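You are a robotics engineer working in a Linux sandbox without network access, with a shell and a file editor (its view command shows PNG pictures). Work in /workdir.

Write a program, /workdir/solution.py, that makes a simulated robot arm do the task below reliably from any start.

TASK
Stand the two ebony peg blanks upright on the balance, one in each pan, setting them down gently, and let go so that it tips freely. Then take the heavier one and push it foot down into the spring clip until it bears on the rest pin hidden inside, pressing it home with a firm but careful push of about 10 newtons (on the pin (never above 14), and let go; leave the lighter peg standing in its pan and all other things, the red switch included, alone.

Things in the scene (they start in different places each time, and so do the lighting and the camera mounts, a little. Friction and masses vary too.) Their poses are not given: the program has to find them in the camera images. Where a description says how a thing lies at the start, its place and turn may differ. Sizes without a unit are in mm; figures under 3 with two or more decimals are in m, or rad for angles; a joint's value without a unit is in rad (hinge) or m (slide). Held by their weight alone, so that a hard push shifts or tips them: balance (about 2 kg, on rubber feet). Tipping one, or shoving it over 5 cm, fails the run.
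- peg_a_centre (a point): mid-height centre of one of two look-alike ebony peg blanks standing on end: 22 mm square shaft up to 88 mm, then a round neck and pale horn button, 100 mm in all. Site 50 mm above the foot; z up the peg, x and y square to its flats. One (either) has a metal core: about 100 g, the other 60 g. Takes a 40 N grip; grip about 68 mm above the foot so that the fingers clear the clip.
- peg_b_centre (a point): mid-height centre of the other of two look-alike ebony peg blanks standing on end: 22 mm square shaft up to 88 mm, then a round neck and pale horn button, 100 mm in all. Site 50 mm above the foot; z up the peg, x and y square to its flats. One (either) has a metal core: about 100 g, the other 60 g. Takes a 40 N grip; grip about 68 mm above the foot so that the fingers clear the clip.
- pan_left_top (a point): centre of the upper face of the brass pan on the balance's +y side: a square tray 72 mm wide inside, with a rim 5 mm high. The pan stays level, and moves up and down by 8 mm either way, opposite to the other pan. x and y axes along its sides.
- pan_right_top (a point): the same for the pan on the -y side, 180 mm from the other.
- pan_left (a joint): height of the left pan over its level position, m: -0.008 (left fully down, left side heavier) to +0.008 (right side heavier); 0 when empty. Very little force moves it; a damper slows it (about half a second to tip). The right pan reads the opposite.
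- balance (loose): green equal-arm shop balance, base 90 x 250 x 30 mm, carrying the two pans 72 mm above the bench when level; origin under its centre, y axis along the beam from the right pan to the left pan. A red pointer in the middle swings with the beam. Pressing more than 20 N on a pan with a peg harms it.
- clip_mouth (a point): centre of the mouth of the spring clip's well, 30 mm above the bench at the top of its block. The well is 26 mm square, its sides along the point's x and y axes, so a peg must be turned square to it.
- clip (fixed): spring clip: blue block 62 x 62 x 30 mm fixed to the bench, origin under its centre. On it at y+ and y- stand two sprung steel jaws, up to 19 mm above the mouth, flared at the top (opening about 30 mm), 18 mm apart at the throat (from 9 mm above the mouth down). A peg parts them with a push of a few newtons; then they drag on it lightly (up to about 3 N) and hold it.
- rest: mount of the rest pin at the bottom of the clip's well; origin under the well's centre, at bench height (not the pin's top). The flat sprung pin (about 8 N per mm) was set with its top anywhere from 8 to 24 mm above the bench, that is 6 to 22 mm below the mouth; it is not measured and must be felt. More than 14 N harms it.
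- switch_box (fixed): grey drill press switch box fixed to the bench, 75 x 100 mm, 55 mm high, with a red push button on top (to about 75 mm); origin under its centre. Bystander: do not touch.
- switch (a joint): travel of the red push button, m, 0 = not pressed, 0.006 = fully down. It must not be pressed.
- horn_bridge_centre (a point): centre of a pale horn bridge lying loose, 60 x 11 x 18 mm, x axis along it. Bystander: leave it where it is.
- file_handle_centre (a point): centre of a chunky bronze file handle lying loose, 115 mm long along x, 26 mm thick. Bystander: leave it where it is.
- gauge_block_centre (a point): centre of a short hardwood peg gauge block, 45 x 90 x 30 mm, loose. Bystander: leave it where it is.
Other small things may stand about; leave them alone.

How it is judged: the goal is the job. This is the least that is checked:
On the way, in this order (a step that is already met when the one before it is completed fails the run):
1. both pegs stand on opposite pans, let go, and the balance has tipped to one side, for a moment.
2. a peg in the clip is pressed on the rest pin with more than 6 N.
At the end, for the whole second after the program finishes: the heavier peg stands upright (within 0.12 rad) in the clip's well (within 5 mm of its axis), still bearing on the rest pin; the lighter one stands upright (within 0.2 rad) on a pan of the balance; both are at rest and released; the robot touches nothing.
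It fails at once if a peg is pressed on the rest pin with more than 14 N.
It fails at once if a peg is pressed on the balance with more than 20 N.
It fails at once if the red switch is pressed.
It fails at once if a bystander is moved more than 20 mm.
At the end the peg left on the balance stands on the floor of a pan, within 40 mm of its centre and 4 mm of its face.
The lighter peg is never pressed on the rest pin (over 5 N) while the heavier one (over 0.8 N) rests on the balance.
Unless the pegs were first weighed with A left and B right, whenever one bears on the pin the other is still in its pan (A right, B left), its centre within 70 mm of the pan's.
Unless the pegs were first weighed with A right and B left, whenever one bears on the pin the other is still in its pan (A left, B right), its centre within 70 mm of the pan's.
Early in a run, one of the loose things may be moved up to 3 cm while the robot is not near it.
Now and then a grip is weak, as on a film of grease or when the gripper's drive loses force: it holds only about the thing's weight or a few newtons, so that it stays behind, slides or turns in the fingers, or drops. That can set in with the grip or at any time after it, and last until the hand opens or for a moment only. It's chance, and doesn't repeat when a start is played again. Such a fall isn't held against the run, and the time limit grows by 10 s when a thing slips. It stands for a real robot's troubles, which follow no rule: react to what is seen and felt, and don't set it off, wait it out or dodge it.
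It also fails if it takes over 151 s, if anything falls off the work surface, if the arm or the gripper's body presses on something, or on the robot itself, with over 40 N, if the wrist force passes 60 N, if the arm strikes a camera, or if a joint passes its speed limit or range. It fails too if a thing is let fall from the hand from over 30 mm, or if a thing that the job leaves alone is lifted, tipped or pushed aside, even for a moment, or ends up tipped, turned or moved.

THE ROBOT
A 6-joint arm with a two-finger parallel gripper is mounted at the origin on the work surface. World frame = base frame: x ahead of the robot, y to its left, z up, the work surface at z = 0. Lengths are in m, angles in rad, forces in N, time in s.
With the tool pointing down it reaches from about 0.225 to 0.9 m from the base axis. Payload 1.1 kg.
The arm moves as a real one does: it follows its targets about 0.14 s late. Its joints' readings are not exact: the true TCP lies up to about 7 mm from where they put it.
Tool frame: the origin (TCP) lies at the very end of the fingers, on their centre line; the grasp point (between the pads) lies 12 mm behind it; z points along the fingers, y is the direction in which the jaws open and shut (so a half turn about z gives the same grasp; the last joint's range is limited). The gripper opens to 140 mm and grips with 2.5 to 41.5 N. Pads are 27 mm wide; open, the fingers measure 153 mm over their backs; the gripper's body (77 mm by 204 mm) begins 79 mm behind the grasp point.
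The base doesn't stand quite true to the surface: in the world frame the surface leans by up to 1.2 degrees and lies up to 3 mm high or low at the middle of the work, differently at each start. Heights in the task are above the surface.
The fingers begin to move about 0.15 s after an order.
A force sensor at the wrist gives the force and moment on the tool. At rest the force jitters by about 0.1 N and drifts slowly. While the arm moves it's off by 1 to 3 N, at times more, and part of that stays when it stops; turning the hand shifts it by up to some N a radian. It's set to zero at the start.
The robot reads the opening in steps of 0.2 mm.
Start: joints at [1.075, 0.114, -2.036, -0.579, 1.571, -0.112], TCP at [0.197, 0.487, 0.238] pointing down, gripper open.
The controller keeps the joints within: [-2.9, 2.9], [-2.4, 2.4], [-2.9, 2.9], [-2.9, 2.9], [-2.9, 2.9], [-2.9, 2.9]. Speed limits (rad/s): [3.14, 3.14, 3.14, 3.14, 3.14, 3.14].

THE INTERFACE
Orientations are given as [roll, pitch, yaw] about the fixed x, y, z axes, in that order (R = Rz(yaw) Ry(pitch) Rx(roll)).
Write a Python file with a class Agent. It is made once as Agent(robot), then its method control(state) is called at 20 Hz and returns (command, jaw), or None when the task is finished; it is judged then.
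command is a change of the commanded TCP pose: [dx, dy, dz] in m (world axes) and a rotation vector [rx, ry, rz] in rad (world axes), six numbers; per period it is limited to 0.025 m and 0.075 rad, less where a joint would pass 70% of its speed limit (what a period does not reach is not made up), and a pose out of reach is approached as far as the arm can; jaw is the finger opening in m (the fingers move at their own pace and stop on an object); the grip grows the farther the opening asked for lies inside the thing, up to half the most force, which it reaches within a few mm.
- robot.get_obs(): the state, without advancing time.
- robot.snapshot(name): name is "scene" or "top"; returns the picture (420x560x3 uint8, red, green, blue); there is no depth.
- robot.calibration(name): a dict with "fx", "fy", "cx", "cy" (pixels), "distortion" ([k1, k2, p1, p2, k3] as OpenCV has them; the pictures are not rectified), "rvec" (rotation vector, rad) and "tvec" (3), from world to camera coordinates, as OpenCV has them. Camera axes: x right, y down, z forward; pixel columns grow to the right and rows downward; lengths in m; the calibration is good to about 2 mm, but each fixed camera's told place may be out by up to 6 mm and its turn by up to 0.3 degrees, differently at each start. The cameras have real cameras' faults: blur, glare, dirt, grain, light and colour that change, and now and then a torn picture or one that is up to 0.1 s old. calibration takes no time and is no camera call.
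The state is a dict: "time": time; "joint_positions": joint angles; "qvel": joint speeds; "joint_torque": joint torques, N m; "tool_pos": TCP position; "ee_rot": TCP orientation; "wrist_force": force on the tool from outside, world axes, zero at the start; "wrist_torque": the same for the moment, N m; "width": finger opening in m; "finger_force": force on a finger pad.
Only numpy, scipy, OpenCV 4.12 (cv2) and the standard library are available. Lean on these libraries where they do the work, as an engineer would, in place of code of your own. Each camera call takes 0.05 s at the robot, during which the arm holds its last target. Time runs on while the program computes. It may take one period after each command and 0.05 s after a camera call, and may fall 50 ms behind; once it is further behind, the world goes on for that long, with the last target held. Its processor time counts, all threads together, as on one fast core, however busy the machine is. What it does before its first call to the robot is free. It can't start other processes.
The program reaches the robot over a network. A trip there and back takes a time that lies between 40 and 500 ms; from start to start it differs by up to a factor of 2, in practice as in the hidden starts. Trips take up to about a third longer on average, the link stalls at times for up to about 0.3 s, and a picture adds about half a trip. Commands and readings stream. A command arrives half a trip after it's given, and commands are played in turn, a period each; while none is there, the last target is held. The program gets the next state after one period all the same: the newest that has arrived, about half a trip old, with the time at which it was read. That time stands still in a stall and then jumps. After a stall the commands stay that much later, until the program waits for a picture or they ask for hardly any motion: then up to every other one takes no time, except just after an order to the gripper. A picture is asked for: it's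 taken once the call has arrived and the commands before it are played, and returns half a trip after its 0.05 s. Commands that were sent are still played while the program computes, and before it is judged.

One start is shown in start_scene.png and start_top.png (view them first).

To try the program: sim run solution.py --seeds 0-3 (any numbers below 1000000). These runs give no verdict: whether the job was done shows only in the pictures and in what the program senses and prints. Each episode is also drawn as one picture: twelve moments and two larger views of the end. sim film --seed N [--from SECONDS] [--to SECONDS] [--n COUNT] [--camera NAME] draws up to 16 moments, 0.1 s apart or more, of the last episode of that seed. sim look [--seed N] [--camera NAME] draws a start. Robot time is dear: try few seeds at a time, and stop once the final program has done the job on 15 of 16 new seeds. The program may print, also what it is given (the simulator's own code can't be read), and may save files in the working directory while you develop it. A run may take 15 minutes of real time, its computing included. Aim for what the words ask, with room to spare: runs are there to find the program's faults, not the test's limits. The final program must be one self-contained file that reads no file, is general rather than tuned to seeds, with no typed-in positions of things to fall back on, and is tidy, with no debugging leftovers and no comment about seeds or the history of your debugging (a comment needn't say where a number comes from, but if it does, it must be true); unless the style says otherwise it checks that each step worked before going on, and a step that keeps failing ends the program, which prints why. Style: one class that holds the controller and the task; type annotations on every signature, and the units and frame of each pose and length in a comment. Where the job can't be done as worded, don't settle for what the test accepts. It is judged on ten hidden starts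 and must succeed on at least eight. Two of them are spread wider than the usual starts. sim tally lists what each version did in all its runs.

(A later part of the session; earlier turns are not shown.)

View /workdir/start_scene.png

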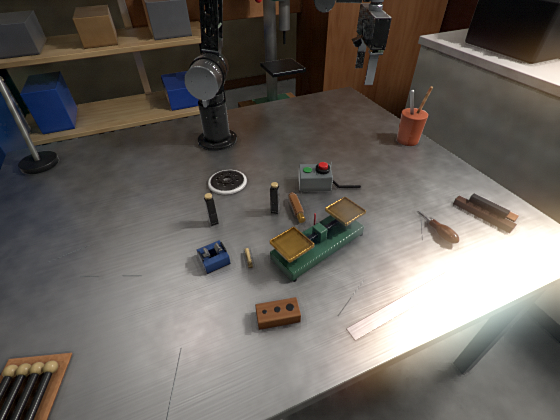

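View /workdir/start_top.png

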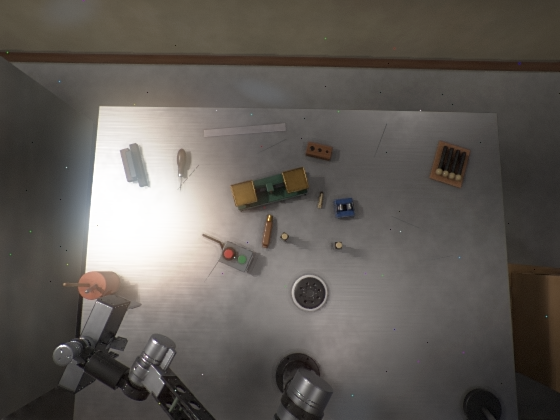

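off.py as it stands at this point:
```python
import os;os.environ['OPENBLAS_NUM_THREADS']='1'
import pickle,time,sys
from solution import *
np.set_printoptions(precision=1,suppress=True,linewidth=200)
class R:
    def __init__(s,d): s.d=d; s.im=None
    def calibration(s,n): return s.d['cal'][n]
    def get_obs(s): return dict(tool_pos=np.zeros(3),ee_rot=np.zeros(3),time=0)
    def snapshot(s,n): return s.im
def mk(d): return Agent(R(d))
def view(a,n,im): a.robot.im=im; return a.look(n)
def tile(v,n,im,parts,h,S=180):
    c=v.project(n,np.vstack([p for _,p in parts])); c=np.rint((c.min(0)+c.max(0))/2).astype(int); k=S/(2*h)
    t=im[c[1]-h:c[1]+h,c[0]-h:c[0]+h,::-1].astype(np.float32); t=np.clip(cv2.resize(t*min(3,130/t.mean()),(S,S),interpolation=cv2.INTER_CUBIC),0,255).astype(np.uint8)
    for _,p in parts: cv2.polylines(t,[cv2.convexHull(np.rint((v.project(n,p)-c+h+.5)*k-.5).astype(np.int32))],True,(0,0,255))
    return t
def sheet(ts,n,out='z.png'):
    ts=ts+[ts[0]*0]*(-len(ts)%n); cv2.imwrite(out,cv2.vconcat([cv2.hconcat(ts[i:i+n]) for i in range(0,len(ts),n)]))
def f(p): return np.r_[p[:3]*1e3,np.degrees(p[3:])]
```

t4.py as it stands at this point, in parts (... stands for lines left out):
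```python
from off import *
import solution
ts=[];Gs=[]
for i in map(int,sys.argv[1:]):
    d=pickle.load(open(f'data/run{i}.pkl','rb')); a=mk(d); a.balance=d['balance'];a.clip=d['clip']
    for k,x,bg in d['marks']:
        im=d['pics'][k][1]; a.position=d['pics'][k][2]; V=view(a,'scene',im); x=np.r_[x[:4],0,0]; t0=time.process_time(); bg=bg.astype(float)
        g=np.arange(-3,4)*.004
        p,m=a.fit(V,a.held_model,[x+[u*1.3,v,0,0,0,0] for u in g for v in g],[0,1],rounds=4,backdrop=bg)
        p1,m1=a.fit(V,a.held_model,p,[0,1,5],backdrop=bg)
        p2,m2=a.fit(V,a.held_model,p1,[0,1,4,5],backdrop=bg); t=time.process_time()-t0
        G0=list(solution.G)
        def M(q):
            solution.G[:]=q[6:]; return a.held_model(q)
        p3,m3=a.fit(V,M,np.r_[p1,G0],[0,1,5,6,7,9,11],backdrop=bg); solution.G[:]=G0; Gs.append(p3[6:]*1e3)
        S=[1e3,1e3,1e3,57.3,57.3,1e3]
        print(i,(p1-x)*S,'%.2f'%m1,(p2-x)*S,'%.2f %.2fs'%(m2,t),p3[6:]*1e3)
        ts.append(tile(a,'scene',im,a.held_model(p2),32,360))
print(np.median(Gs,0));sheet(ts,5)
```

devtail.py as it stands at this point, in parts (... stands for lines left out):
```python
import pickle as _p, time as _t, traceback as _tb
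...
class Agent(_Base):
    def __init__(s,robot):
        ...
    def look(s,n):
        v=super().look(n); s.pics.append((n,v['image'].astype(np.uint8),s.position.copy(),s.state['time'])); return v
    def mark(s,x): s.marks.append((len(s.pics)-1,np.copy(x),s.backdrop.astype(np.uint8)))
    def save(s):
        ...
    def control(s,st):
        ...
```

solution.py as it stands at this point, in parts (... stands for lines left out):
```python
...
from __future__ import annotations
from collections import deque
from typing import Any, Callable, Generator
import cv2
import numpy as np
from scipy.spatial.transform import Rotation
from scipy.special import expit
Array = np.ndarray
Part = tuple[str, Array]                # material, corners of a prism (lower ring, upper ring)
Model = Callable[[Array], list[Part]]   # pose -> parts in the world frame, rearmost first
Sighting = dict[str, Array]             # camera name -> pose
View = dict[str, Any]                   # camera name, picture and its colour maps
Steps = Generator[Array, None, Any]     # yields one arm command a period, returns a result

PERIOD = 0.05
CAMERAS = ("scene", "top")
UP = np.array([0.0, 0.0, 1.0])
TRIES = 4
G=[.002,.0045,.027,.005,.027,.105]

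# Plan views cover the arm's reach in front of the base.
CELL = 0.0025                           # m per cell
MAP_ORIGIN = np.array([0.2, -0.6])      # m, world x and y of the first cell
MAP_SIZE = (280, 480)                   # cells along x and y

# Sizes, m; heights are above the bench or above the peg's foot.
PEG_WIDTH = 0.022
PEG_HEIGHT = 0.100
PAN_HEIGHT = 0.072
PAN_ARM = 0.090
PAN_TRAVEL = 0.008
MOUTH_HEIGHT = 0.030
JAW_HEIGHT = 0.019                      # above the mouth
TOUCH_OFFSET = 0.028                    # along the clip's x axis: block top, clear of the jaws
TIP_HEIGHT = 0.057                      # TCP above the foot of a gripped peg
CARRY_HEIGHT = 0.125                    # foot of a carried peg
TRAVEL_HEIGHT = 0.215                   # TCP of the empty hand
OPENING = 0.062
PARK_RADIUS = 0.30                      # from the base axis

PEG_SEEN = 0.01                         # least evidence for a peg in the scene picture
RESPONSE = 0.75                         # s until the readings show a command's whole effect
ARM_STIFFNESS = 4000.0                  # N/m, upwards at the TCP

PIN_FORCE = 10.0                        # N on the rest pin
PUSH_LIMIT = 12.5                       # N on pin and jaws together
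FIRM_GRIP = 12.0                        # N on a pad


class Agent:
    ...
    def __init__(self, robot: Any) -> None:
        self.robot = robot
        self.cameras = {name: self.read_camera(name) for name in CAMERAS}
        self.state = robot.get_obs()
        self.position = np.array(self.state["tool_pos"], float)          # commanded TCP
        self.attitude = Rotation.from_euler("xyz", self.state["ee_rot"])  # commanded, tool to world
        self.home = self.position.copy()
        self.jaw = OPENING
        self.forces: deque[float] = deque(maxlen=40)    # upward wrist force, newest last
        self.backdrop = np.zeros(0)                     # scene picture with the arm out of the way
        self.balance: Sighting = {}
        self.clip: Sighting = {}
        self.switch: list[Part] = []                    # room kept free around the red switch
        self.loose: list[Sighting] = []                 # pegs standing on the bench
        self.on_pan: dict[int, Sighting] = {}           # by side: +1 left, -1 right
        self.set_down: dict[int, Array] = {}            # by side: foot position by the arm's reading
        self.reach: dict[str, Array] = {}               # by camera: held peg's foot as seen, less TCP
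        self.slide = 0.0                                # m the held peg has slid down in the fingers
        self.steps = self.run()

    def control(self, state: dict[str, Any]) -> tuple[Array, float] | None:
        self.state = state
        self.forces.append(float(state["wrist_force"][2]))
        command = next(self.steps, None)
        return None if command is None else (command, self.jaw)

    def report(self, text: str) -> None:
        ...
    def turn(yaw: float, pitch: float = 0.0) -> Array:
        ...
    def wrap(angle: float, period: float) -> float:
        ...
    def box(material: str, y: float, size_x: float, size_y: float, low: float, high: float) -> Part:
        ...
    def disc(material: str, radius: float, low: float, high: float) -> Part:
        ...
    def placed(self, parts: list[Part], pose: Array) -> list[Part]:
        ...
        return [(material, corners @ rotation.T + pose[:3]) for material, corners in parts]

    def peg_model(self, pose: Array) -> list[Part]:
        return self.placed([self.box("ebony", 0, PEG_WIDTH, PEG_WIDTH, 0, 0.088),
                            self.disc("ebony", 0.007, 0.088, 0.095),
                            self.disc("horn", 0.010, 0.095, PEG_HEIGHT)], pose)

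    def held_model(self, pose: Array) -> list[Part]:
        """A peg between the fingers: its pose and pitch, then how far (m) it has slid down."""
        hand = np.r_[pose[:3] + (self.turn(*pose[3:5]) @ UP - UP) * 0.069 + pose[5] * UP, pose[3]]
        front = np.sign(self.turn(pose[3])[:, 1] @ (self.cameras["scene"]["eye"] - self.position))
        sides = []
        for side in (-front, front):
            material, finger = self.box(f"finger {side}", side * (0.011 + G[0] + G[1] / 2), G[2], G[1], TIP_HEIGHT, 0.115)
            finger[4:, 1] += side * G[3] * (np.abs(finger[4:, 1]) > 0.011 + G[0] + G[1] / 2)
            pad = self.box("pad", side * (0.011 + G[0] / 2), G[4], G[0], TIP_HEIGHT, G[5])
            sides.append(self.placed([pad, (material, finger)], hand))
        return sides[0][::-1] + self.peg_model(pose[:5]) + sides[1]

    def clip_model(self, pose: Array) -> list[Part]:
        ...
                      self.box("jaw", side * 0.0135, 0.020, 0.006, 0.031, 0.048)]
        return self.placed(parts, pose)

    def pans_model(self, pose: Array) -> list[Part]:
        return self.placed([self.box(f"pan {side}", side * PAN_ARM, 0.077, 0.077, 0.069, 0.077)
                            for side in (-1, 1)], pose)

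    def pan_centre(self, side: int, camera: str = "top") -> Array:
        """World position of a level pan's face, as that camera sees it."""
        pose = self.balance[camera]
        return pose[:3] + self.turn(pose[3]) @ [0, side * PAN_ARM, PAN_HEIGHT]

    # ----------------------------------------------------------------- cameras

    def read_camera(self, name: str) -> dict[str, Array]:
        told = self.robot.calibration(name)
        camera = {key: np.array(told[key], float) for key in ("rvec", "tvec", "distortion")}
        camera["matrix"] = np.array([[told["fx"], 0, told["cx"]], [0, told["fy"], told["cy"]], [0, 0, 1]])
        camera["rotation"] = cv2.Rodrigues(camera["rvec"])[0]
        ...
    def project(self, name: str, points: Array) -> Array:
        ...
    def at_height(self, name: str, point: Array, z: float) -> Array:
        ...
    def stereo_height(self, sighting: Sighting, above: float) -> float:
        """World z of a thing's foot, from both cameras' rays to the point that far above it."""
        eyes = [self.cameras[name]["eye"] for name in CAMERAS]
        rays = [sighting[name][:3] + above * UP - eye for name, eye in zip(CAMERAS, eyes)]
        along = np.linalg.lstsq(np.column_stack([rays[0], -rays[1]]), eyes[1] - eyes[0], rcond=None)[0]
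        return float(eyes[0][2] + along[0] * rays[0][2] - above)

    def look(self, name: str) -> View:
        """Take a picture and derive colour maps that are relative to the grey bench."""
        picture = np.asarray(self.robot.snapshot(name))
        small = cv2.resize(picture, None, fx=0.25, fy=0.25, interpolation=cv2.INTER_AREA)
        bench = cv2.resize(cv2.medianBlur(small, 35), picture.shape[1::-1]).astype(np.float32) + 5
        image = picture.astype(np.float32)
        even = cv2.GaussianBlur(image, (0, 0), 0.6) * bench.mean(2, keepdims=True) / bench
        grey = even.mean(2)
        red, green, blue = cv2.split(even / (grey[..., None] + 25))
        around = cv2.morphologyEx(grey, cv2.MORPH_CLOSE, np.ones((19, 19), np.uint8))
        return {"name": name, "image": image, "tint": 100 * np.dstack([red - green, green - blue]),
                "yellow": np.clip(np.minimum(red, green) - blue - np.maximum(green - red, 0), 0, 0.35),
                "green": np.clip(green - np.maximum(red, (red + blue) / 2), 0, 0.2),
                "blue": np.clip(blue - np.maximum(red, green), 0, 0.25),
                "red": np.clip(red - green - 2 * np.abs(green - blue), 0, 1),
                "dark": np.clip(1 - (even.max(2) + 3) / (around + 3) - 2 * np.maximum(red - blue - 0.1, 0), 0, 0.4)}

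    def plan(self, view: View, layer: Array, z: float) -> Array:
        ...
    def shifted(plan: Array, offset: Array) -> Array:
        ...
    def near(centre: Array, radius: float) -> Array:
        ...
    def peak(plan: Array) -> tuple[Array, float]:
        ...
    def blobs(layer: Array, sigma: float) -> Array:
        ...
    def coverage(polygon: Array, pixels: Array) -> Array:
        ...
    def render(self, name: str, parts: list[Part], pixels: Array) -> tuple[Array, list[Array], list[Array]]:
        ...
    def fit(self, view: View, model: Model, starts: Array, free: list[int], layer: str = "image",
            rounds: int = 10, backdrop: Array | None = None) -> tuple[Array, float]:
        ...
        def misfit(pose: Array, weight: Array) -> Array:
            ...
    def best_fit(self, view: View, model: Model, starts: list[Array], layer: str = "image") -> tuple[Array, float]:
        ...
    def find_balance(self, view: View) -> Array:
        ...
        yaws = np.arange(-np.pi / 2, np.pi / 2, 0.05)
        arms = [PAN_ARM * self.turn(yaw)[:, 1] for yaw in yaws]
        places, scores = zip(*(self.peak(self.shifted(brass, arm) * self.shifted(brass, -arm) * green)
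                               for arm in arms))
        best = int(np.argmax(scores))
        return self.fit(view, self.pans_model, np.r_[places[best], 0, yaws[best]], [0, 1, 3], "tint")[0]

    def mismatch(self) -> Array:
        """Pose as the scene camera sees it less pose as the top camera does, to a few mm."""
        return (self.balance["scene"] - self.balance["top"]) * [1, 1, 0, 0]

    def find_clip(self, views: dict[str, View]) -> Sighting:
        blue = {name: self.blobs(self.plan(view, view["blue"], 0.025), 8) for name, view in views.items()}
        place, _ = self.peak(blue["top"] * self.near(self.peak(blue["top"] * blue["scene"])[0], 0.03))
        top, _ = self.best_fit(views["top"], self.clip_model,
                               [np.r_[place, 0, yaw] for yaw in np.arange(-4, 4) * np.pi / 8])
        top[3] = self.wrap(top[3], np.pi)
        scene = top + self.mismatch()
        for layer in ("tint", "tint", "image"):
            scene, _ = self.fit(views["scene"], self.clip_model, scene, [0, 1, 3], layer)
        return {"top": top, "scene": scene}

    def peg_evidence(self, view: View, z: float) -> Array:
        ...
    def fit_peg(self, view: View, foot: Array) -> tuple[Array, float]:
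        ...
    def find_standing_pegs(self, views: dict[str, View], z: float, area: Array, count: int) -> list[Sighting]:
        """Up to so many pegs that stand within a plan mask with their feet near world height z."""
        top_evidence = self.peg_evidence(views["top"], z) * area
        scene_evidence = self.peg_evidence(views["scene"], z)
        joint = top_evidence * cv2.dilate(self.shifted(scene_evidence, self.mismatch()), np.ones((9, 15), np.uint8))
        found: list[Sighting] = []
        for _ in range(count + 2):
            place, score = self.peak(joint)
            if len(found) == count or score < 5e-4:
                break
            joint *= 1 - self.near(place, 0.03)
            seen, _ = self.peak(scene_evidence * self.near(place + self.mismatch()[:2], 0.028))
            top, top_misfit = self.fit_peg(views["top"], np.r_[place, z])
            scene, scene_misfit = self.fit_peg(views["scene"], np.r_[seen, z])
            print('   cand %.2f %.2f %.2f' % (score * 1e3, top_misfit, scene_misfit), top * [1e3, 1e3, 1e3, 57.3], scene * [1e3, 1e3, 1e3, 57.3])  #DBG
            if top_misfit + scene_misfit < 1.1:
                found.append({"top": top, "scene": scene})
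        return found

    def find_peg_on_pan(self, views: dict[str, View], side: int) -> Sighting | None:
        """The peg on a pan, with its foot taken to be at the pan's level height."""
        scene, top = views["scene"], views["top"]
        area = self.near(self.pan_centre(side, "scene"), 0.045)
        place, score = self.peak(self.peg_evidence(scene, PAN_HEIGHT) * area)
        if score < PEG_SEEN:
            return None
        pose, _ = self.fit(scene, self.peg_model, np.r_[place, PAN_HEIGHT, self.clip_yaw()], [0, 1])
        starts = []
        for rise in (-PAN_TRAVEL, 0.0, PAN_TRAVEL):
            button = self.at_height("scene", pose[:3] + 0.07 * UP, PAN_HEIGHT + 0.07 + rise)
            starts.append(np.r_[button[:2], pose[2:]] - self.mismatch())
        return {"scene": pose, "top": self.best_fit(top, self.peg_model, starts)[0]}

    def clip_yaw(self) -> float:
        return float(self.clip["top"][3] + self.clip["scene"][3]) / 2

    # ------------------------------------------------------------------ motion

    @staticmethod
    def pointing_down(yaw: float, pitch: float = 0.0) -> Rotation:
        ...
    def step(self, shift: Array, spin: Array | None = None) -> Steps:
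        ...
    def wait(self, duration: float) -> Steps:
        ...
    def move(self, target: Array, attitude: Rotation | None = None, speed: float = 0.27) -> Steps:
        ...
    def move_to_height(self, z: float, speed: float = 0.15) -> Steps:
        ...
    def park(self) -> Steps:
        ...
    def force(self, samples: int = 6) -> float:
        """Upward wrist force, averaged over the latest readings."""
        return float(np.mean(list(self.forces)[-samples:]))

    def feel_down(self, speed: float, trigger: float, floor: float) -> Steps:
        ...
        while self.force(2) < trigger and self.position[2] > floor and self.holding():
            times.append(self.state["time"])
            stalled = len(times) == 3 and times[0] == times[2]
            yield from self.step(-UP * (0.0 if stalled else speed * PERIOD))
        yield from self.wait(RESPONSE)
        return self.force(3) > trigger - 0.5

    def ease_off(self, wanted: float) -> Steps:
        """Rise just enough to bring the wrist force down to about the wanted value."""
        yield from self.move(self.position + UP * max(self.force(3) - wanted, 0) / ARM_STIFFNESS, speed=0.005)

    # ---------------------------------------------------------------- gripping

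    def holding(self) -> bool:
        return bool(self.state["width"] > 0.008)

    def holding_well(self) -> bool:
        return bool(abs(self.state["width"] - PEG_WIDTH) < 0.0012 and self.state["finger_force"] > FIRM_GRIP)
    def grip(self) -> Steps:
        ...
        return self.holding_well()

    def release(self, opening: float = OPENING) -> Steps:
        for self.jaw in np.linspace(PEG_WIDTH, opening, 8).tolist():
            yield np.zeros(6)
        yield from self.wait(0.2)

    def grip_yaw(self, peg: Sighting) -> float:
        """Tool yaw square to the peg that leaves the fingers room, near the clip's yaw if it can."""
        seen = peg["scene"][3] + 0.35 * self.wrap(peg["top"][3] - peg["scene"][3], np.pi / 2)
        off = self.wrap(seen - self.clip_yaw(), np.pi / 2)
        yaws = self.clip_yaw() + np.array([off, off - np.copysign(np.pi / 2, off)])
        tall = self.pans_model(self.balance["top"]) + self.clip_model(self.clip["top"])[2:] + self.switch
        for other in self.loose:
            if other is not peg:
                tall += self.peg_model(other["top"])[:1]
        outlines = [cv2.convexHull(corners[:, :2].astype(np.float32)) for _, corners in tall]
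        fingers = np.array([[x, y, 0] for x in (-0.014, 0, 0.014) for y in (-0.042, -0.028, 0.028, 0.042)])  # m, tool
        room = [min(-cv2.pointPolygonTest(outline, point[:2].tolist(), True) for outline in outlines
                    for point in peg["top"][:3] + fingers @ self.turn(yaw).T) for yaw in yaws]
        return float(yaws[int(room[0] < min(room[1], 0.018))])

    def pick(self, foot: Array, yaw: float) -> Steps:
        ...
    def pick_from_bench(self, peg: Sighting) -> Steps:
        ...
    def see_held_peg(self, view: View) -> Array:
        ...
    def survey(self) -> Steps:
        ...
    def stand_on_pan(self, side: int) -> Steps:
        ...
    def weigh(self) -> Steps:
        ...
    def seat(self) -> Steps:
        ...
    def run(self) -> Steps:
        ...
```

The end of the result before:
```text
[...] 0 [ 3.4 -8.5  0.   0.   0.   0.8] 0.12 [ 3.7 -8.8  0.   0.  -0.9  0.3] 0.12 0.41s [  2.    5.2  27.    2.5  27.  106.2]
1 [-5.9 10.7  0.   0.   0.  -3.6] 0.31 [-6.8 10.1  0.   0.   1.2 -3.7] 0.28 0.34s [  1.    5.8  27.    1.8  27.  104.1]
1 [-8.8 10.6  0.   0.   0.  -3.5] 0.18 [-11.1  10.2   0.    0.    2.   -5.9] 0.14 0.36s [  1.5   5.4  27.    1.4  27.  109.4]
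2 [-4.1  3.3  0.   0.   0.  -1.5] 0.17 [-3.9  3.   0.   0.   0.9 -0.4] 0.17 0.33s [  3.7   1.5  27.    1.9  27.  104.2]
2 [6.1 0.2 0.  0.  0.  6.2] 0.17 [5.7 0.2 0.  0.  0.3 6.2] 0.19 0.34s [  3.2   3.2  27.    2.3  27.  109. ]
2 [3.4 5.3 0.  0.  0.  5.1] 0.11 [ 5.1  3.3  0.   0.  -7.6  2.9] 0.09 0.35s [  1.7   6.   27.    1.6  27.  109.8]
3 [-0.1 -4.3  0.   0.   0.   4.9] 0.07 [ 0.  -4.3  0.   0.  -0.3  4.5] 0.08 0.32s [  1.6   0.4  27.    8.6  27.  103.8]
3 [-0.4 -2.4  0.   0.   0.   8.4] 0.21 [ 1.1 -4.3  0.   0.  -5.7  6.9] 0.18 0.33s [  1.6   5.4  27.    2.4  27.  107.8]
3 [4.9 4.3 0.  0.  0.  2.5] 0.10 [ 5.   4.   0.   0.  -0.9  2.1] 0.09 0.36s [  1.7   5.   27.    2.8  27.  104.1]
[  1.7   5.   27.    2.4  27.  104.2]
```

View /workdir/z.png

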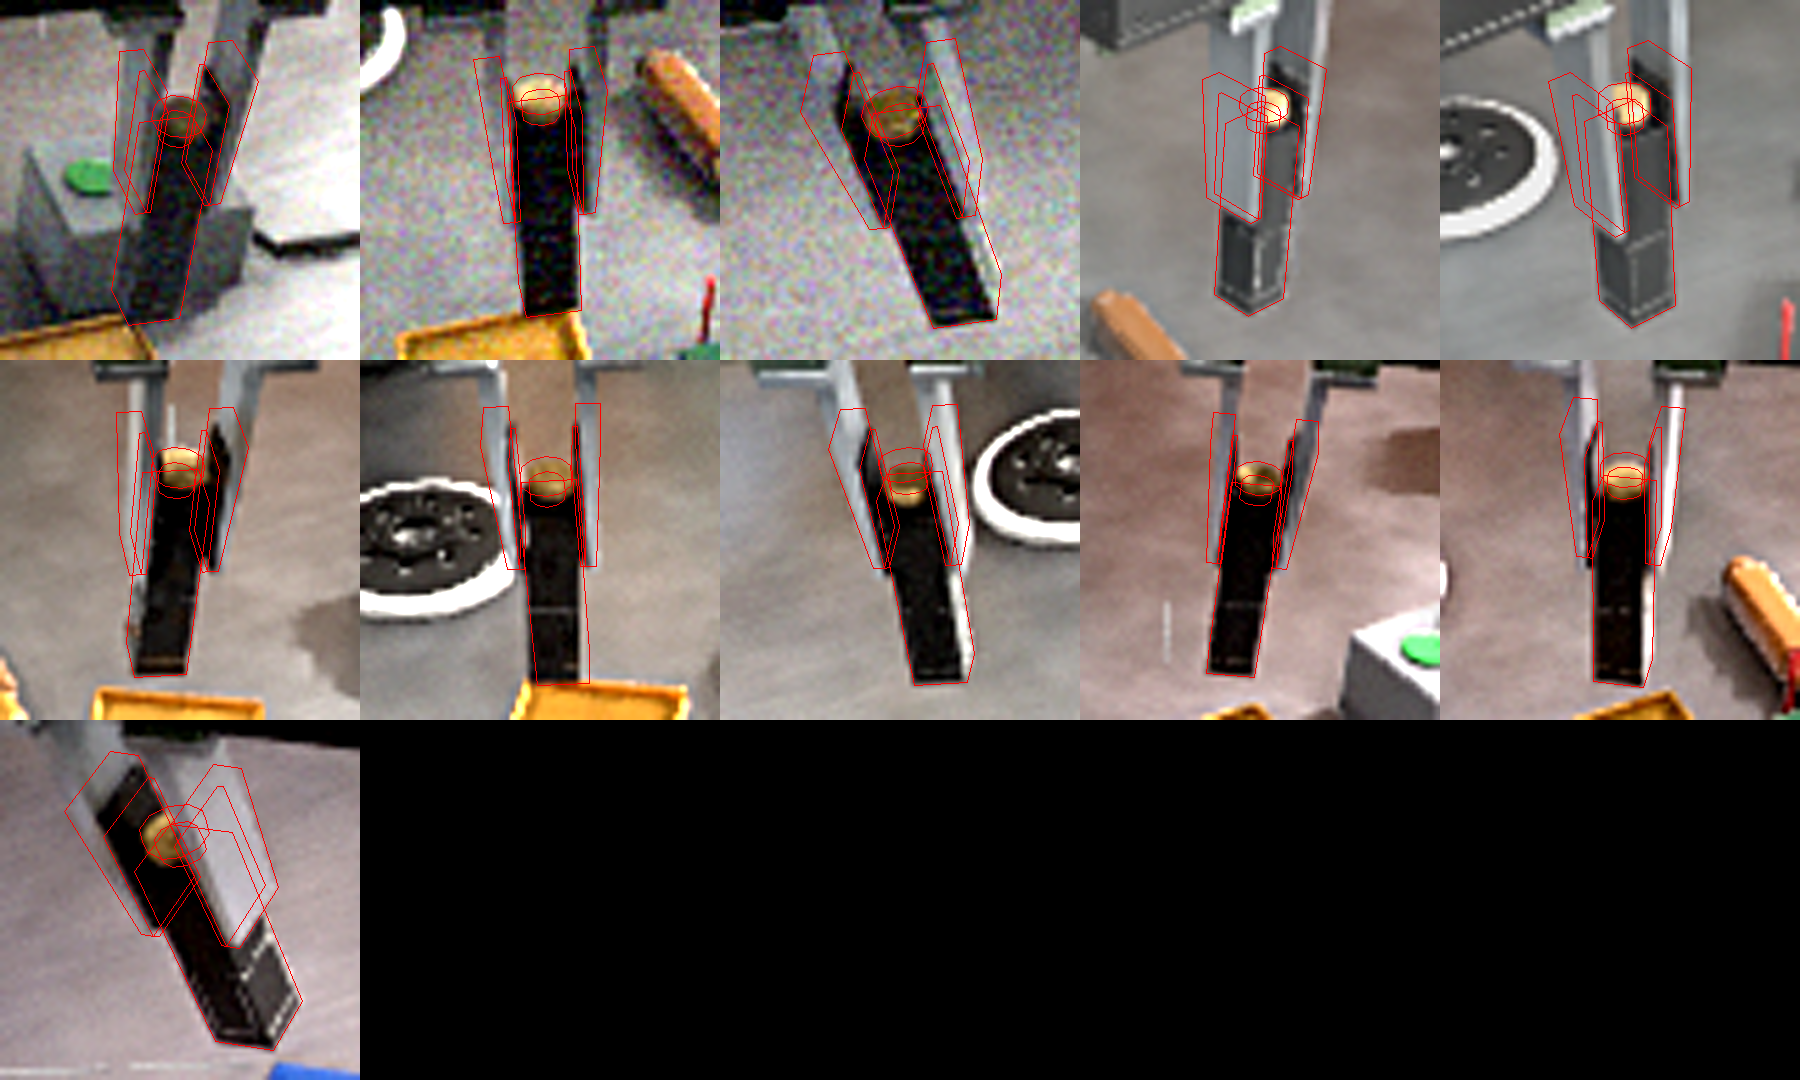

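```bash
cd /workdir; python3 - <<'E'
s=open('solution.py').read()
def rep(a,b):
    global s
    assert a in s,a
    s=s.replace(a,b)
a=s.index("            material, finger = self.box"); b=s.index("            sides.append")
s=s[:a]+'''            finger = self.box(f"finger {side}", side * 0.0157, 0.027, 0.006, TIP_HEIGHT, 0.115)
            pad = self.box("pad", side * 0.0119, 0.027, 0.0018, TIP_HEIGHT, 0.105)
'''+s[b:]
rep("[pad, (material, finger)]","[pad, finger]"); rep("G=[.002,.0045,.027,.005,.027,.105]\n","")
rep("TOUCH_OFFSET = 0.028","TOUCH_OFFSET = 0.026")
rep('''        return {"name": name, "image": image, "tint": 100 * np.dstack([red - green, green - blue]),
''','''        tint = 100 * np.dstack([red - green, green - blue])
        return {"name": name, "image": image, "tint": tint, "grey": grey,
                "tone": np.dstack([tint, 10 * np.sqrt(image.mean(2) + 5)]),
''')
a=s.index("        self.backdrop = np.zeros"); b=s.index("        self.steps = ")
s=s[:a]+'''        self.first_views: dict[str, View] = {}          # by camera, from before anything was touched
        self.views: dict[str, View] = {}                # by camera, the latest with the arm out of the way
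        self.mismatch = np.zeros(4)                     # pose by the scene camera less pose by the top one
        self.datum = 0.0                                # m, mean world z of the bench by stereo
        self.arm_error = np.zeros(3)                    # m, world: place by the top camera less by the arm
        self.reach: dict[str, Array] = {}               # m, world, by camera: held peg's foot less the TCP
        self.balance: Sighting = {}
        self.clip: Sighting = {}
        self.switch: list[Part] = []                    # room kept free around the red switch
        self.loose: list[Sighting] = []                 # pegs waiting on the bench
        self.on_pan: dict[int, Sighting] = {}           # pegs seen on the pans, by side
        self.set_down: dict[int, Array] = {}            # m, world, by side: TCP when the peg was let go
        self.vacated: list[Array] = []                  # m, world: bench spots that pegs were taken from
'''+s[b:]
rep("TRIES = 4\n","LEFT, RIGHT = 1, -1                     # the pans, by the sign of their y on the balance\nTRIES = 4\n")
rep("ARM_STIFFNESS = 4000.0                  # N/m, upwards at the TCP\n","""ARM_STIFFNESS = 5000.0                  # N/m, upwards at the TCP
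PIN_STIFFNESS = 3200.0                  # N/m, arm and rest pin in series
SENSOR_HEIGHT = 0.29                    # m, wrist sensor above the held peg's foot
""")
rep("OPENING = 0.062\n","OPENING = 0.062\nGRASP_DEPTH = 0.012                     # grasp point behind the TCP\n")
rep("* 0.069 + pose[5] * UP","* (TIP_HEIGHT + GRASP_DEPTH) + pose[5] * UP")
a=s.index("    def mismatch"); b=s.index("    def find_clip")
s=s[:a]+'''    def track_balance(self, view: View) -> None:
        """Follow the balance if the scene picture shows that it has been moved."""
        known = self.balance["scene"]
        seen = self.at_height("scene", self.find_balance(view)[:3] + PAN_HEIGHT * UP, known[2] + PAN_HEIGHT)
        shift = np.r_[seen[:2] - known[:2], 0, 0]
        if 0.006 < np.linalg.norm(shift) < 0.05:
            self.report(f"the balance has been moved by {1000 * np.linalg.norm(shift):.0f} mm")
            self.balance = {name: pose + shift for name, pose in self.balance.items()}
            self.set_down = {side: place + shift[:3] for side, place in self.set_down.items()}

    def find_switch(self, views: dict[str, View]) -> list[Part]:
        red = [self.blobs(self.plan(view, view["red"], 0.072), 6) for view in views.values()]
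        return self.placed([self.disc("switch", 0.075, 0, 0.075)], np.r_[self.peak(red[0] * red[1])[0], 0, 0])

'''+s[b:]
s=s.replace("self.mismatch()","self.mismatch")
rep('''    def look(self''','''    def levelled(self, sighting: Sighting, above: float, z: float | None = None) -> Sighting:
        """A sighting slid along the cameras' rays to world height z, by default its stereo height."""
        z = self.stereo_height(sighting, above) - self.datum if z is None else z
        return {name: np.r_[self.at_height(name, pose[:3] + above * UP, z + above)[:2], z, pose[3:]]
                for name, pose in sighting.items()}

    def look(self''')
a=s.index("    def pan_centre"); b=s.index("    # ----------------------------------------------------------------- cameras")
s=s[:a]+'''    def pan_centre(self, side: int, camera: str = "top") -> Array:
        """World position of a level pan's face, as that camera sees it."""
        pan = {name: pose[:3] + self.turn(pose[3]) @ [0, side * PAN_ARM, PAN_HEIGHT]
               for name, pose in self.balance.items()}
        return self.levelled(pan, 0.0)[camera]

'''+s[b:]
rep('''    def held_model''','''    def lying_model(self, pose: Array) -> list[Part]:
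        """A peg on its side; the pose is that of its centre, with x towards the button."""
        return self.peg_model(np.r_[pose[:3] - self.turn(pose[3])[:, 0] * PEG_HEIGHT / 2, pose[3], np.pi / 2])

    def held_model''')
rep('''    def clip_yaw''','''    def find_lying_peg(self, views: dict[str, View]) -> Sighting | None:
        """A dark bar that was not there at the start, on the bench or across a pan."""
        darker = {}
        for name, view in views.items():
            change = cv2.GaussianBlur(np.log((self.first_views[name]["grey"] + 8) / (view["grey"] + 8)), (0, 0), 1)
            darker[name] = np.clip(change - cv2.blur(change, (61, 61)), 0, 0.5) * (view["green"] < 0.07)
        bar = cv2.rectangle(np.zeros((41, 41), np.float32), (3, 16), (37, 24), 1, -1)
        bar = (2 * bar - cv2.dilate(bar, np.ones((9, 1), np.uint8))) / bar.sum()
        pans = sum(self.near(self.pan_centre(side), 0.045) for side in (LEFT, RIGHT))
        best, start = 0.02, None
        for z, area in ((0.0, self.near(np.zeros(2), 0.85) * (1 - self.near(np.zeros(2), 0.3))), (PAN_HEIGHT, pans)):
            scene, top = (self.plan(views[name], darker[name], z + 0.015) for name in CAMERAS)
            both = np.sqrt(np.abs(top * self.shifted(scene, self.mismatch)))
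            for yaw in np.arange(18) * np.pi / 18:
                turned = cv2.warpAffine(bar, cv2.getRotationMatrix2D((20, 20), -np.degrees(yaw), 1), bar.shape)
                place, score = self.peak(cv2.filter2D(both, -1, turned) * area)
                if score > best:
                    best, start = score, np.r_[place, z + PEG_WIDTH / 2, yaw]
        if start is None:
            return None
        options, misfits = [], []
        for flip in (0, np.pi):
            starts = np.array([start + np.r_[self.turn(start[3])[:, 0] * along, flip]
                               for along in np.linspace(-0.02, 0.02, 9)])
            top, top_misfit = self.fit(views["top"], self.lying_model, starts, [0, 1, 3], "tone")
            scene, scene_misfit = self.fit(views["scene"], self.lying_model, starts + self.mismatch, [0, 1, 3], "tone")
            print('   lying %.3f %.2f %.2f' % (best, top_misfit, scene_misfit), top * [1e3, 1e3, 1e3, 57.3], scene * [1e3, 1e3, 1e3, 57.3])  #DBG
            options.append({"top": top, "scene": scene})
            misfits.append(top_misfit + scene_misfit)
        return self.levelled(options[int(np.argmin(misfits))], 0.0) if min(misfits) < 0.8 else None

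    def clip_yaw''')
rep('''                found.append({"top": top, "scene": scene})''','''                found.append(self.levelled({"top": top, "scene": scene}, 0.08))''')
a=s.index("    def ease_off"); b=s.index("    # ---------------------------------------------------------------- gripping")
s=s[:a]+'''    def ease_off(self, wanted: float, stiffness: float = ARM_STIFFNESS) -> Steps:
        """Rise just enough to bring the wrist force down to about the wanted value."""
        yield from self.move(self.position + UP * max(self.force(3) - wanted, 0) / stiffness, speed=0.005)

'''+s[b:]
rep('''        self.forces: deque[float] = deque(maxlen=40)    # upward wrist force, newest last''','''        self.wrenches: deque[Array] = deque(maxlen=6)   # wrist force (N) and moment (N m), world axes''')
rep('''self.forces.append(float(state["wrist_force"][2]))''','''self.wrenches.append(np.r_[state["wrist_force"], state["wrist_torque"]])''')
rep("float(np.mean(list(self.forces)[-samples:]))","float(np.array(self.wrenches)[-samples:, 2].mean())")
rep("        self.home = self.position.copy()\n","")
a=s.index("    def grip_yaw")
s=s[:a]+'''    def regrip(self, z: float) -> Steps:
        """Take a fresh grip, with the TCP at world height z, on a peg that rests on something."""
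        self.report("the grip is slipping: gripping again")
        yield from self.release(0.036)
        yield from self.move_to_height(z)
        return (yield from self.grip())

    def room(self, points: Array) -> float:
        """Least level distance (m) from some world points to the taller things on the bench."""
        tall = self.pans_model(self.balance["top"]) + self.clip_model(self.clip["top"])[2:] + self.switch
        tall += self.placed([self.box("post", 0, 0.05, 0.03, 0, 0.1)], self.balance["top"])
        tall += [self.peg_model(peg["top"])[0] for peg in self.loose]
        outlines = [cv2.convexHull(corners[:, :2].astype(np.float32)) for _, corners in tall]
        return min(-cv2.pointPolygonTest(outline, point[:2].tolist(), True) for outline in outlines for point in points)

    def grip_yaw(self, peg: Sighting) -> float:
        """Tool yaw square to the peg that leaves the fingers room, near the clip's yaw if it can."""
        seen = peg["scene"][3] + 0.35 * self.wrap(peg["top"][3] - peg["scene"][3], np.pi / 2)
        off = self.wrap(seen - self.clip_yaw(), np.pi / 2)
        yaws = self.clip_yaw() + np.array([off, off - np.copysign(np.pi / 2, off)])
        fingers = np.array([[x, y, 0] for x in (-0.014, 0, 0.014) for y in (-0.042, -0.028, 0.028, 0.042)])  # m, tool
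        room = [self.room(peg["top"][:3] + fingers @ self.turn(yaw).T) for yaw in yaws]
        return float(yaws[int(room[0] < min(room[1], 0.018))])

    def pick(self, peg: Sighting, yaw: float) -> Steps:
        """Come down on a standing peg, grip it and lift it; True if it came along."""
        target = peg["top"][:3] - self.arm_error + TIP_HEIGHT * UP
        self.reach = {name: pose[:3] - target for name, pose in peg.items()}
        self.jaw = OPENING
        yield from self.move(np.r_[target[:2], TRAVEL_HEIGHT], self.pointing_down(yaw))
        yield from self.move(target, speed=0.13)
        for _ in range(TRIES):
            if (yield from self.grip()):
                yield from self.move_to_height(CARRY_HEIGHT + TIP_HEIGHT, 0.1)
                yield from self.wait(0.2)
                return self.holding()
            width, missed = self.state["width"], not self.holding()
            self.report(f"poor grip ({1000 * width:.1f} mm, {self.state['finger_force']:.1f} N)")
            yield from self.release(0.045)
            if missed:
                break
            if width > PEG_WIDTH + 0.003:       # caught across the corners
                yaw -= np.copysign(np.pi / 5, yaw - self.clip_yaw())
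                yield from self.move(self.position, self.pointing_down(yaw))
        return False

    def pick_from_bench(self, peg: Sighting) -> Steps:
        """Check from above where the peg stands now, then pick it up; True if it came along."""
        yield from self.move(np.r_[peg["top"][:2], TRAVEL_HEIGHT], self.pointing_down(self.grip_yaw(peg)))
        view = self.look("scene")
        self.track_balance(view)
        place, score = self.peak(self.peg_evidence(view, peg["scene"][2]) * self.near(peg["scene"], 0.04))
        shift = np.r_[place - peg["scene"][:2], 0, 0]
        if score > PEG_SEEN and np.linalg.norm(shift) > 0.007:
            self.report(f"the peg has been moved by {1000 * np.linalg.norm(shift):.0f} mm")
            peg = {name: pose + shift for name, pose in peg.items()}
        self.vacated.append(peg["top"][:3])
        return (yield from self.pick(peg, self.grip_yaw(peg)))

    def carry(self, place: Array) -> Steps:
        """Bring the TCP over a world point, square to the clip, passing above pegs on the pans."""
        path = np.linspace(self.position[:2], place[:2], 60)
        if any(np.linalg.norm(path - other[:2], axis=1).min() < 0.06 for other in self.set_down.values()):
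            yield from self.move_to_height(PAN_HEIGHT + PAN_TRAVEL + CARRY_HEIGHT + TIP_HEIGHT)
        yield from self.move(np.r_[place[:2], self.position[2]], self.pointing_down(self.clip_yaw()), 0.2)

    def see_held_peg(self, view: View) -> tuple[Array, float]:
        """The held peg's foot as the scene camera sees it (m, world), and how far (m) it has slid down."""
        expected = self.position + self.reach["scene"]
        self.mark(np.r_[expected, self.clip_yaw()])  #DBG
        grid = np.linspace(-0.012, 0.012, 7)
        starts = np.array([np.r_[expected + [x, y, -slide], self.clip_yaw(), 0, slide]
                           for x in grid[::2] for y in grid for slide in (0, 0.012, 0.024, 0.036)])
        backdrop = self.views["scene"]["tone"]
        pose, _ = self.fit(view, self.held_model, starts, [0, 1, 5], "tone", 5, backdrop)
        pose, _ = self.fit(view, self.held_model, pose, [0, 1, 5], "tone", 10, backdrop)
        ray = pose[:3] - self.cameras["scene"]["eye"]
        level = (expected - pose[:3])[:2] @ ray[:2] / (ray[:2] @ ray[:2])
        slide = float(expected[2] - pose[2] - level * ray[2] + pose[5]) / 2
        print('   held', (pose[:3] - expected) * 1e3, '%.1f slide %.1f  %.2f' % (pose[5] * 1e3, slide * 1e3, _))  #DBG
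        return pose[:3], slide if slide > 0.006 else 0.0

    # ---------------------------------------------------------------- recovery

    def step_back(self) -> Steps:
        """Open the hand, park it and take fresh pictures."""
        self.jaw = OPENING
        yield from self.park()
        self.views = {name: self.look(name) for name in CAMERAS}
        yield np.zeros(6)

    def stand_up(self, peg: Sighting) -> Steps:
        """Grip a lying peg with the hand leaning over its button, swing it upright and set it down."""
        lean = 0.6                                      # rad from the vertical while gripping
        centre, heading = peg["top"][:3] - self.arm_error, peg["top"][3]
        yaw = self.wrap(heading, np.pi)
        sense = np.cos(heading - yaw)                   # +1 if the tool's x axis points to the button
        attitude = self.pointing_down(yaw, sense * lean)
        grasp = centre + 0.012 * self.turn(heading)[:, 0] + 0.007 * UP
        target = grasp + attitude.apply(GRASP_DEPTH * UP)
        self.jaw = 0.05
        yield from self.move(np.r_[target[:2], TRAVEL_HEIGHT], attitude)
        yield from self.move(target + 0.008 * UP, speed=0.14)
        yield from self.wait(RESPONSE)
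        empty = self.force()
        yield from self.feel_down(0.005, empty + 2, target[2] - 0.003)
        yield from self.ease_off(empty - 5)
        if not (yield from self.grip()):
            yield from self.release(0.05)
            return
        foot = attitude.inv().apply(centre - self.turn(heading)[:, 0] * PEG_HEIGHT / 2 - target)     # m, tool
        yield from self.move_to_height(TRAVEL_HEIGHT + 0.03, 0.18)

        # Upright, the hand leans the other way: choose the spot and heading that give it most room.
        body = np.array([[x, y, 0] for x in (-0.04, -0.1, -0.16) for y in np.linspace(-0.1, 0.1, 5)])  # m, from the spot
        choices = [(spot, np.arctan2(spot[1], spot[0]) + turn)
                   for spot in self.vacated for turn in (-1.5, -1.1, -0.7, 0.7, 1.1, 1.5)]
        spot, heading = choices[int(np.argmax([self.room(at + body @ self.turn(to).T) for at, to in choices]))]
        bearing = np.arctan2(spot[1], spot[0])
        end_yaw = bearing + self.wrap(heading - bearing + (sense < 0) * np.pi, 2 * np.pi)
        attitude = self.pointing_down(end_yaw, sense * (lean - np.pi / 2))
        target = spot - self.arm_error - attitude.apply(foot)
        above = np.r_[target[:2], self.position[2]]
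        yield from self.move(above, self.pointing_down((yaw + end_yaw) / 2))
        yield from self.move(above, attitude)
        yield from self.move(target + 0.014 * UP, speed=0.14)
        yield from self.wait(RESPONSE)
        hanging = self.force()
        yield from self.feel_down(0.004, hanging + 1.5, target[2] - 0.016)
        yield from self.ease_off(hanging + 0.8)
        yield from self.release()

    def find_strays(self, count: int) -> Steps:
        """Up to so many pegs that stand on the bench or the clip; a fallen one is stood up first."""
        for _ in range(TRIES):
            pegs = self.find_standing_pegs(self.views, 0.0, self.near(np.zeros(2), 0.88), count)
            if len(pegs) == count:
                return pegs
            self.loose = pegs
            lying = self.find_lying_peg(self.views)
            if lying is not None:
                self.report("a peg has fallen over: standing it up")
                yield from self.stand_up(lying)
            yield from self.step_back()
        raise RuntimeError("a peg was lost and could not be found or stood up again")

    # ---------------------------------------------------------------- weighing

    def survey(self) -> Steps:
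        """Find the balance, the clip and both pegs, and check that the cameras agree on them."""
        for _ in range(TRIES):
            self.views = self.first_views = {name: self.look(name) for name in CAMERAS}
            balance = {name: self.find_balance(view) for name, view in self.views.items()}
            self.mismatch = (balance["scene"] - balance["top"]) * [1, 1, 0, 0]
            clip = self.find_clip(self.views)
            self.datum = (self.stereo_height(balance, PAN_HEIGHT) + self.stereo_height(clip, MOUTH_HEIGHT)) / 2
            self.loose = self.find_standing_pegs(self.views, 0.0, self.near(np.zeros(2), 0.88), 2)
            yield np.zeros(6)
            discord = (clip["scene"] - clip["top"]) - (balance["scene"] - balance["top"])
            print('   discord', discord * [1e3, 1e3, 1e3, 57.3])  #DBG
            if len(self.loose) == 2 and np.linalg.norm(discord[:2]) < 0.014 and abs(discord[3]) < 0.1:
                self.balance, self.clip = self.levelled(balance, PAN_HEIGHT), self.levelled(clip, MOUTH_HEIGHT)
                self.switch = self.find_switch(self.views)
                return
        raise RuntimeError("could not find the balance, the clip and two pegs")

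    def stand_on_pan(self, side: int) -> Steps:
        """Lower the held peg until the pan has given way under it, and let go; True if it stands."""
        yield from self.carry(self.pan_centre(side))
        yield from self.move_to_height(CARRY_HEIGHT + TIP_HEIGHT)
        yield from self.wait(0.2)
        view = self.look("scene")
        self.track_balance(view)
        foot, slide = self.see_held_peg(view)
        yield np.zeros(6)
        if not self.holding():
            return False
        foot = self.at_height("scene", foot, self.position[2] - TIP_HEIGHT - slide)
        place = (self.pan_centre(side) - self.reach["top"] + self.pan_centre(side, "scene") + self.position - foot) / 2
        stop = self.pan_centre(side)[2] - PAN_TRAVEL + TIP_HEIGHT     # TCP z with the pan on its stop
        yield from self.move(np.r_[place[:2], stop + 1.3 * slide + 0.028], speed=0.08)
        yield from self.move_to_height(stop + 1.3 * slide + 0.021, 0.02)
        yield from self.move_to_height(stop + 1.3 * slide + 0.012, 0.01)
        yield from self.wait(0.4)
        before = self.force()
        # A peg that has slid hangs at an uncertain height, so then the stop is felt for.
        if (yield from self.feel_down(0.0025, before + 1.8, stop + (-0.003 if slide else 0.0035))):
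            print('   hit stop %.1f N at %.1f' % (self.force(3) - before, (self.state['tool_pos'][2] - stop) * 1e3))  #DBG
            yield from self.ease_off(before + 0.5)
        self.set_down[side] = self.position
        yield from self.release()
        yield from self.move_to_height(TRAVEL_HEIGHT)
        for _ in range(2):
            if self.spot_on_pan(self.look("scene"), side) is not None:
                return True
        return False

    def weigh(self) -> Steps:
        """Stand a peg on each pan; returns the side that sinks."""
        for _ in range(TRIES + 2):
            for side in (LEFT, RIGHT):
                if side not in self.on_pan:
                    peg = self.loose.pop(int(np.argmax([peg["top"][1] for peg in self.loose])))
                    if not ((yield from self.pick_from_bench(peg)) and (yield from self.stand_on_pan(side))):
                        self.report("the peg did not get onto its pan")
                        break
            yield from self.step_back()
            self.track_balance(self.views["scene"])
            seen = {side: self.find_peg_on_pan(self.views, side) for side in (LEFT, RIGHT)}
            self.on_pan = {side: peg for side, peg in seen.items() if peg is not None}
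            self.set_down = {side: self.set_down.get(side, peg["top"][:3]) for side, peg in self.on_pan.items()}
            if len(self.on_pan) < 2:
                self.loose = yield from self.find_strays(2 - len(self.on_pan))
                continue
            rise = self.stereo_height(self.on_pan[LEFT], 0.08) - self.stereo_height(self.on_pan[RIGHT], 0.08)
            rise -= (self.pan_centre(LEFT) - self.pan_centre(RIGHT))[2]
            self.report(f"the left pan stands {1000 * rise:+.1f} mm over the right one")
            if abs(abs(rise) - 2 * PAN_TRAVEL) < PAN_TRAVEL:
                return RIGHT if rise > 0 else LEFT
        raise RuntimeError("could not get a clear reading with a peg standing on each pan")

    # ----------------------------------------------------------------- seating

    def locate_mouth(self) -> Steps:
        """World TCP position that puts the held peg's foot in the middle of the mouth, or None.

        The foot is sighted above the clip, then touched on the block beside the jaws. The touch
        gives the height, and with that the picture gives the foot's place relative to the clip.
        """
        aim = self.clip["top"][:3] + MOUTH_HEIGHT * UP - self.reach["top"]
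        yield from self.carry(aim)
        for _ in range(TRIES):
            hover = aim + 0.075 * UP
            yield from self.move(hover)
            yield from self.wait(0.4)
            foot, slide = self.see_held_peg(self.look("scene"))
            yield np.zeros(6)
            if not self.holding():
                break
            guess = self.mouth_by_sight(hover, foot, aim[2] + slide)
            yield from self.move(guess + TOUCH_OFFSET * self.turn(self.clip_yaw())[:, 0] + 0.035 * UP)
            yield from self.move_to_height(guess[2] + 0.3 * slide + 0.008, 0.05)
            yield from self.wait(RESPONSE)
            hanging, sag = self.force(), self.state["tool_pos"][2] - self.position[2]
            touched = yield from self.feel_down(0.003, hanging + 1.2, aim[2] - 0.012)
            z = self.state["tool_pos"][2] - sag
            print('   touch %.1f N dz %.1f sag %.1f' % (self.force(3) - hanging, (z - aim[2]) * 1e3, sag * 1e3), (self.mouth_by_sight(hover, foot, z) - aim) * 1e3)  #DBG
            if not self.holding():
                break
            if touched and self.holding_well() and self.force(3) > hanging + 3.5:
                mouth = self.mouth_by_sight(hover, foot, z)
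                if np.linalg.norm(mouth[:2] - aim[:2]) < 0.005:
                    mouth[:2] += 0.3 * (aim - mouth)[:2]
                return mouth
            yield from self.regrip(aim[2])
            yield from self.move_to_height(aim[2] + 0.035)
        return None

    def mouth_by_sight(self, hover: Array, foot: Array, z: float) -> Array:
        """World TCP position for the mouth, from its height z and the foot as seen with the TCP at hover."""
        clip = self.clip["scene"][:3]
        foot = self.at_height("scene", foot, clip[2] + MOUTH_HEIGHT + hover[2] - z)
        return np.r_[(hover + clip - foot)[:2], z]

    def away_from_contact(self, free: Array) -> Array:
        """Level unit vector (world) away from where the foot is caught, from the change in the wrench."""
        wrench = np.mean(self.wrenches, axis=0) - free
        moment = wrench[3:] + np.cross(SENSOR_HEIGHT * UP, wrench[:3])      # N m, about the foot
        away = np.cross(moment, UP)
        print('   contact', -away / wrench[2] * 1e3, wrench[:3])  #DBG
        return away / (np.linalg.norm(away) + 1e-9)

    def insert(self, mouth: Array) -> Steps:
        """Push the peg through the jaws and down the well, then press it home; True if that was felt."""
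        start = mouth[2] + JAW_HEIGHT + 0.002
        yield from self.move_to_height(start + 0.003)
        yield from self.move(np.r_[mouth[:2], start + 0.003])
        yield from self.move_to_height(start)
        yield from self.wait(RESPONSE + 0.1)
        free, sag = np.mean(self.wrenches, axis=0), self.state["tool_pos"][2] - self.position[2]
        sliding = None                          # upward wrist force while only the jaws drag on the peg
        for _ in range(2 * TRIES):
            if sliding is None and not (yield from self.feel_down(0.004, free[2] + 8, mouth[2] + 0.003)):
                sliding = self.force()
                if not self.holding_well():
                    yield from self.regrip(mouth[2] + 0.008)
            if sliding is not None and not (yield from self.feel_down(0.002, sliding + 1.6, mouth[2] - 0.028)):
                if self.position[2] <= mouth[2] - 0.028 or not self.holding():
                    return False
                continue
            height = self.state["tool_pos"][2] - sag - mouth[2]
            print('   stopped at %.1f drag %.1f F %.1f' % (height * 1e3, (sliding or 0) - free[2], self.force(3) - free[2]))  #DBG
            if sliding is not None and height < -0.0035:
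                return (yield from self.press_home(sliding, min(sliding + PIN_FORCE, free[2] + PUSH_LIMIT)))
            self.report("the foot is caught on an edge: shifting it")
            away = self.away_from_contact(free)
            yield from self.move_to_height(mouth[2] + max(height, 0) + 0.0015)
            yield from self.move(self.position + 0.0022 * away, speed=0.01)
            yield from self.wait(0.4)
        return False

    def press_home(self, sliding: float, wanted: float) -> Steps:
        """Raise the wrist force to the wanted value in small settled steps, then ease it off again."""
        contact = self.position[2] + (self.force(3) - sliding) / PIN_STIFFNESS      # TCP z on meeting the pin
        for _ in range(TRIES):
            while self.holding_well() and self.position[2] > contact - 0.007:
                lack = wanted - self.force(4)
                if lack < 0.5:
                    self.report(f"pressed home with about {self.force(4) - sliding:.1f} N on the pin")
                    yield from self.wait(0.3)
                    for _ in range(2):
                        yield from self.ease_off(sliding + 1.5, PIN_STIFFNESS)
                        yield from self.wait(RESPONSE)
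                    return True
                yield from self.move_to_height(self.position[2] - 0.85 * lack / PIN_STIFFNESS, 0.003)
                yield from self.wait(RESPONSE + 0.1)
            yield from self.ease_off(sliding + 1.5, PIN_STIFFNESS)
            yield from self.regrip(contact)
        return False

    def find_peg_at_clip(self) -> Sighting | None:
        """The peg that stands in the clip or on it."""
        for z in (0.016, 0.034):
            pegs = self.find_standing_pegs(self.views, z, self.near(self.clip["top"], 0.035), 1)
            if pegs:
                return pegs[0]
        return None

    def seat(self, side: int) -> Steps:
        """Take the peg from that pan, press it into the clip and check that it sits there."""
        pegs = {pan: self.levelled(peg, 0.08, self.pan_centre(pan)[2] - PAN_TRAVEL * pan * side)
                for pan, peg in self.on_pan.items()}
        self.arm_error = np.r_[np.clip(pegs[RIGHT]["top"][:2] - self.set_down[RIGHT][:2], -0.012, 0.012), 0]
        print('   arm_error', self.arm_error * 1e3, (pegs[LEFT]["top"][:2] - self.set_down[LEFT][:2]) * 1e3)  #DBG
        del self.set_down[side]
        held = yield from self.pick(pegs[side], self.clip_yaw())
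        for _ in range(TRIES):
            mouth = (yield from self.locate_mouth()) if held else None
            if mouth is None and held and self.holding():
                raise RuntimeError("could not feel the top of the clip")
            pressed = mouth is not None and (yield from self.insert(mouth))
            yield from self.release()
            yield from self.step_back()
            peg = self.find_peg_at_clip()
            if peg is not None:
                offset = peg["top"][:3] - self.clip["top"][:3]
                print('   final', offset * 1e3)  #DBG
                if pressed and np.linalg.norm(offset[:2]) < 0.008 and offset[2] < MOUTH_HEIGHT - 0.002:
                    return
            self.report("the peg is not home: taking it up again")
            if peg is None and (peg := self.find_peg_on_pan(self.views, side)) is not None:
                peg = self.levelled(peg, 0.08)
            if peg is not None:
                held = yield from self.pick(peg, self.clip_yaw())
            else:
                held = yield from self.pick_from_bench((yield from self.find_strays(1))[0])
        raise RuntimeError("could not press the peg home")

    def run(self) -> Steps:
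        try:
            yield from self.survey()
            heavy = yield from self.weigh()
            yield from self.seat(heavy)
            if self.spot_on_pan(self.views["scene"], -heavy) is None:
                raise RuntimeError("the lighter peg is no longer seen on its pan")
            self.report("done")
        except RuntimeError as error:
            self.report(f"giving up: {error}")
'''
a=s.index("    def find_peg_on_pan"); b=s.index("        pose, _ = self.fit(scene, self.peg_model")
s=s[:a]+'''    def spot_on_pan(self, scene: View, side: int) -> Array | None:
        """World x and y at which the scene picture shows a peg standing on a pan."""
        area = self.near(self.pan_centre(side, "scene"), 0.045)
        place, score = self.peak(self.peg_evidence(scene, PAN_HEIGHT) * area)
        print('   onpan %d %.3f' % (side, score))  #DBG
        return place if score > PEG_SEEN else None

    def find_peg_on_pan(self, views: dict[str, View], side: int) -> Sighting | None:
        """The peg on a pan, with its foot taken to be at the pan's level height."""
        scene, top = views["scene"], views["top"]
        place = self.spot_on_pan(scene, side)
        if place is None:
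            return None
'''+s[b:]
open('solution.py','w').write(s)
E
cat > t4.py <<'E'
from off import *
ts=[]
for i in map(int,sys.argv[1:]):
    d=pickle.load(open(f'data/run{i}.pkl','rb')); a=mk(d); a.balance=d['balance'];a.clip=d['clip']; a.mark=lambda x:0
    fit=a.fit; last=[]
    def ff(*k): r=fit(*k); last.append(r[0]); return r
    a.fit=ff
    for k,x,bg in d['marks']:
        im=d['pics'][k][1]; a.position=d['pics'][k][2]; V=view(a,'scene',im); a.views={'scene':view(a,'scene',bg)}; a.reach={'scene':x[:3]-a.position}
        t0=time.process_time(); a.see_held_peg(V); p=last[-1]; t=time.process_time()-t0
        p2,m2=fit(V,a.held_model,p,[0,1,4,5],'tone',10,a.views['scene']['tone']); print('          ',i,(p2-p)*[1e3,1e3,1e3,57.3,57.3,1e3],'%.2f %.2fs'%(m2,t))
        ts.append(tile(a,'scene',im,a.held_model(p),32,300))
sheet(ts,6)
E
sed -i "s/s.backdrop.astype/s.views['scene']['image'].astype/" devtail.py; python3 t4.py 0 1 2 3
```

```text
   held [9.2 8.  0. ] 4.8 slide 3.2  0.23
           0 [-2.   0.6  0.   0.   1.7  0. ] 0.22 0.39s
   held [-0.1  9.8  0. ] -3.4 slide -3.5  0.21
           0 [ 0.9 -0.2  0.   0.  -1.1 -0.3] 0.21 0.40s
   held [ 3.6 -8.4  0. ] 0.3 slide 1.6  0.27
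           0 [ 0.1 -0.   0.   0.  -0.1 -0. ] 0.27 0.48s
   held [-5.4 10.7  0. ] -3.3 slide -5.2  0.23
           1 [-1.7 -0.4  0.   0.   1.7  0.1] 0.21 0.44s
   held [-8.4 10.7  0. ] -4.0 slide -6.7  0.14
           1 [-3.  -0.5  0.   0.   2.5 -1.7] 0.12 0.49s
   held [-3.3  3.8  0. ] -0.0 slide -2.1  0.17
           2 [-1.5  0.6  0.   0.   2.6  1. ] 0.16 0.44s
   held [-10.2   3.1 -12. ] 7.6 slide 5.4  0.18
           2 [-0.3  0.1  0.   0.   0.6  0.3] 0.17 0.48s
   held [-10.    6.8 -12. ] 8.2 slide 5.5  0.11
           2 [-0.3  0.1  0.   0.   0.1 -2.1] 0.10 0.49s
   held [-13.9   6.1 -12. ] 6.0 slide 3.7  0.08
           3 [ 0.6 -0.4  0.   0.  -1.  -0.6] 0.07 0.42s
   held [-14.1   3.7 -12. ] 6.7 slide 3.3  0.12
           3 [ 1.9 -1.6  0.   0.  -4.3 -1.8] 0.11 0.46s
   held [5.3 4.7 0. ] 4.3 slide 5.4  0.10
           3 [-0.  -0.   0.   0.  -0.1 -0.3] 0.10 0.46s
```

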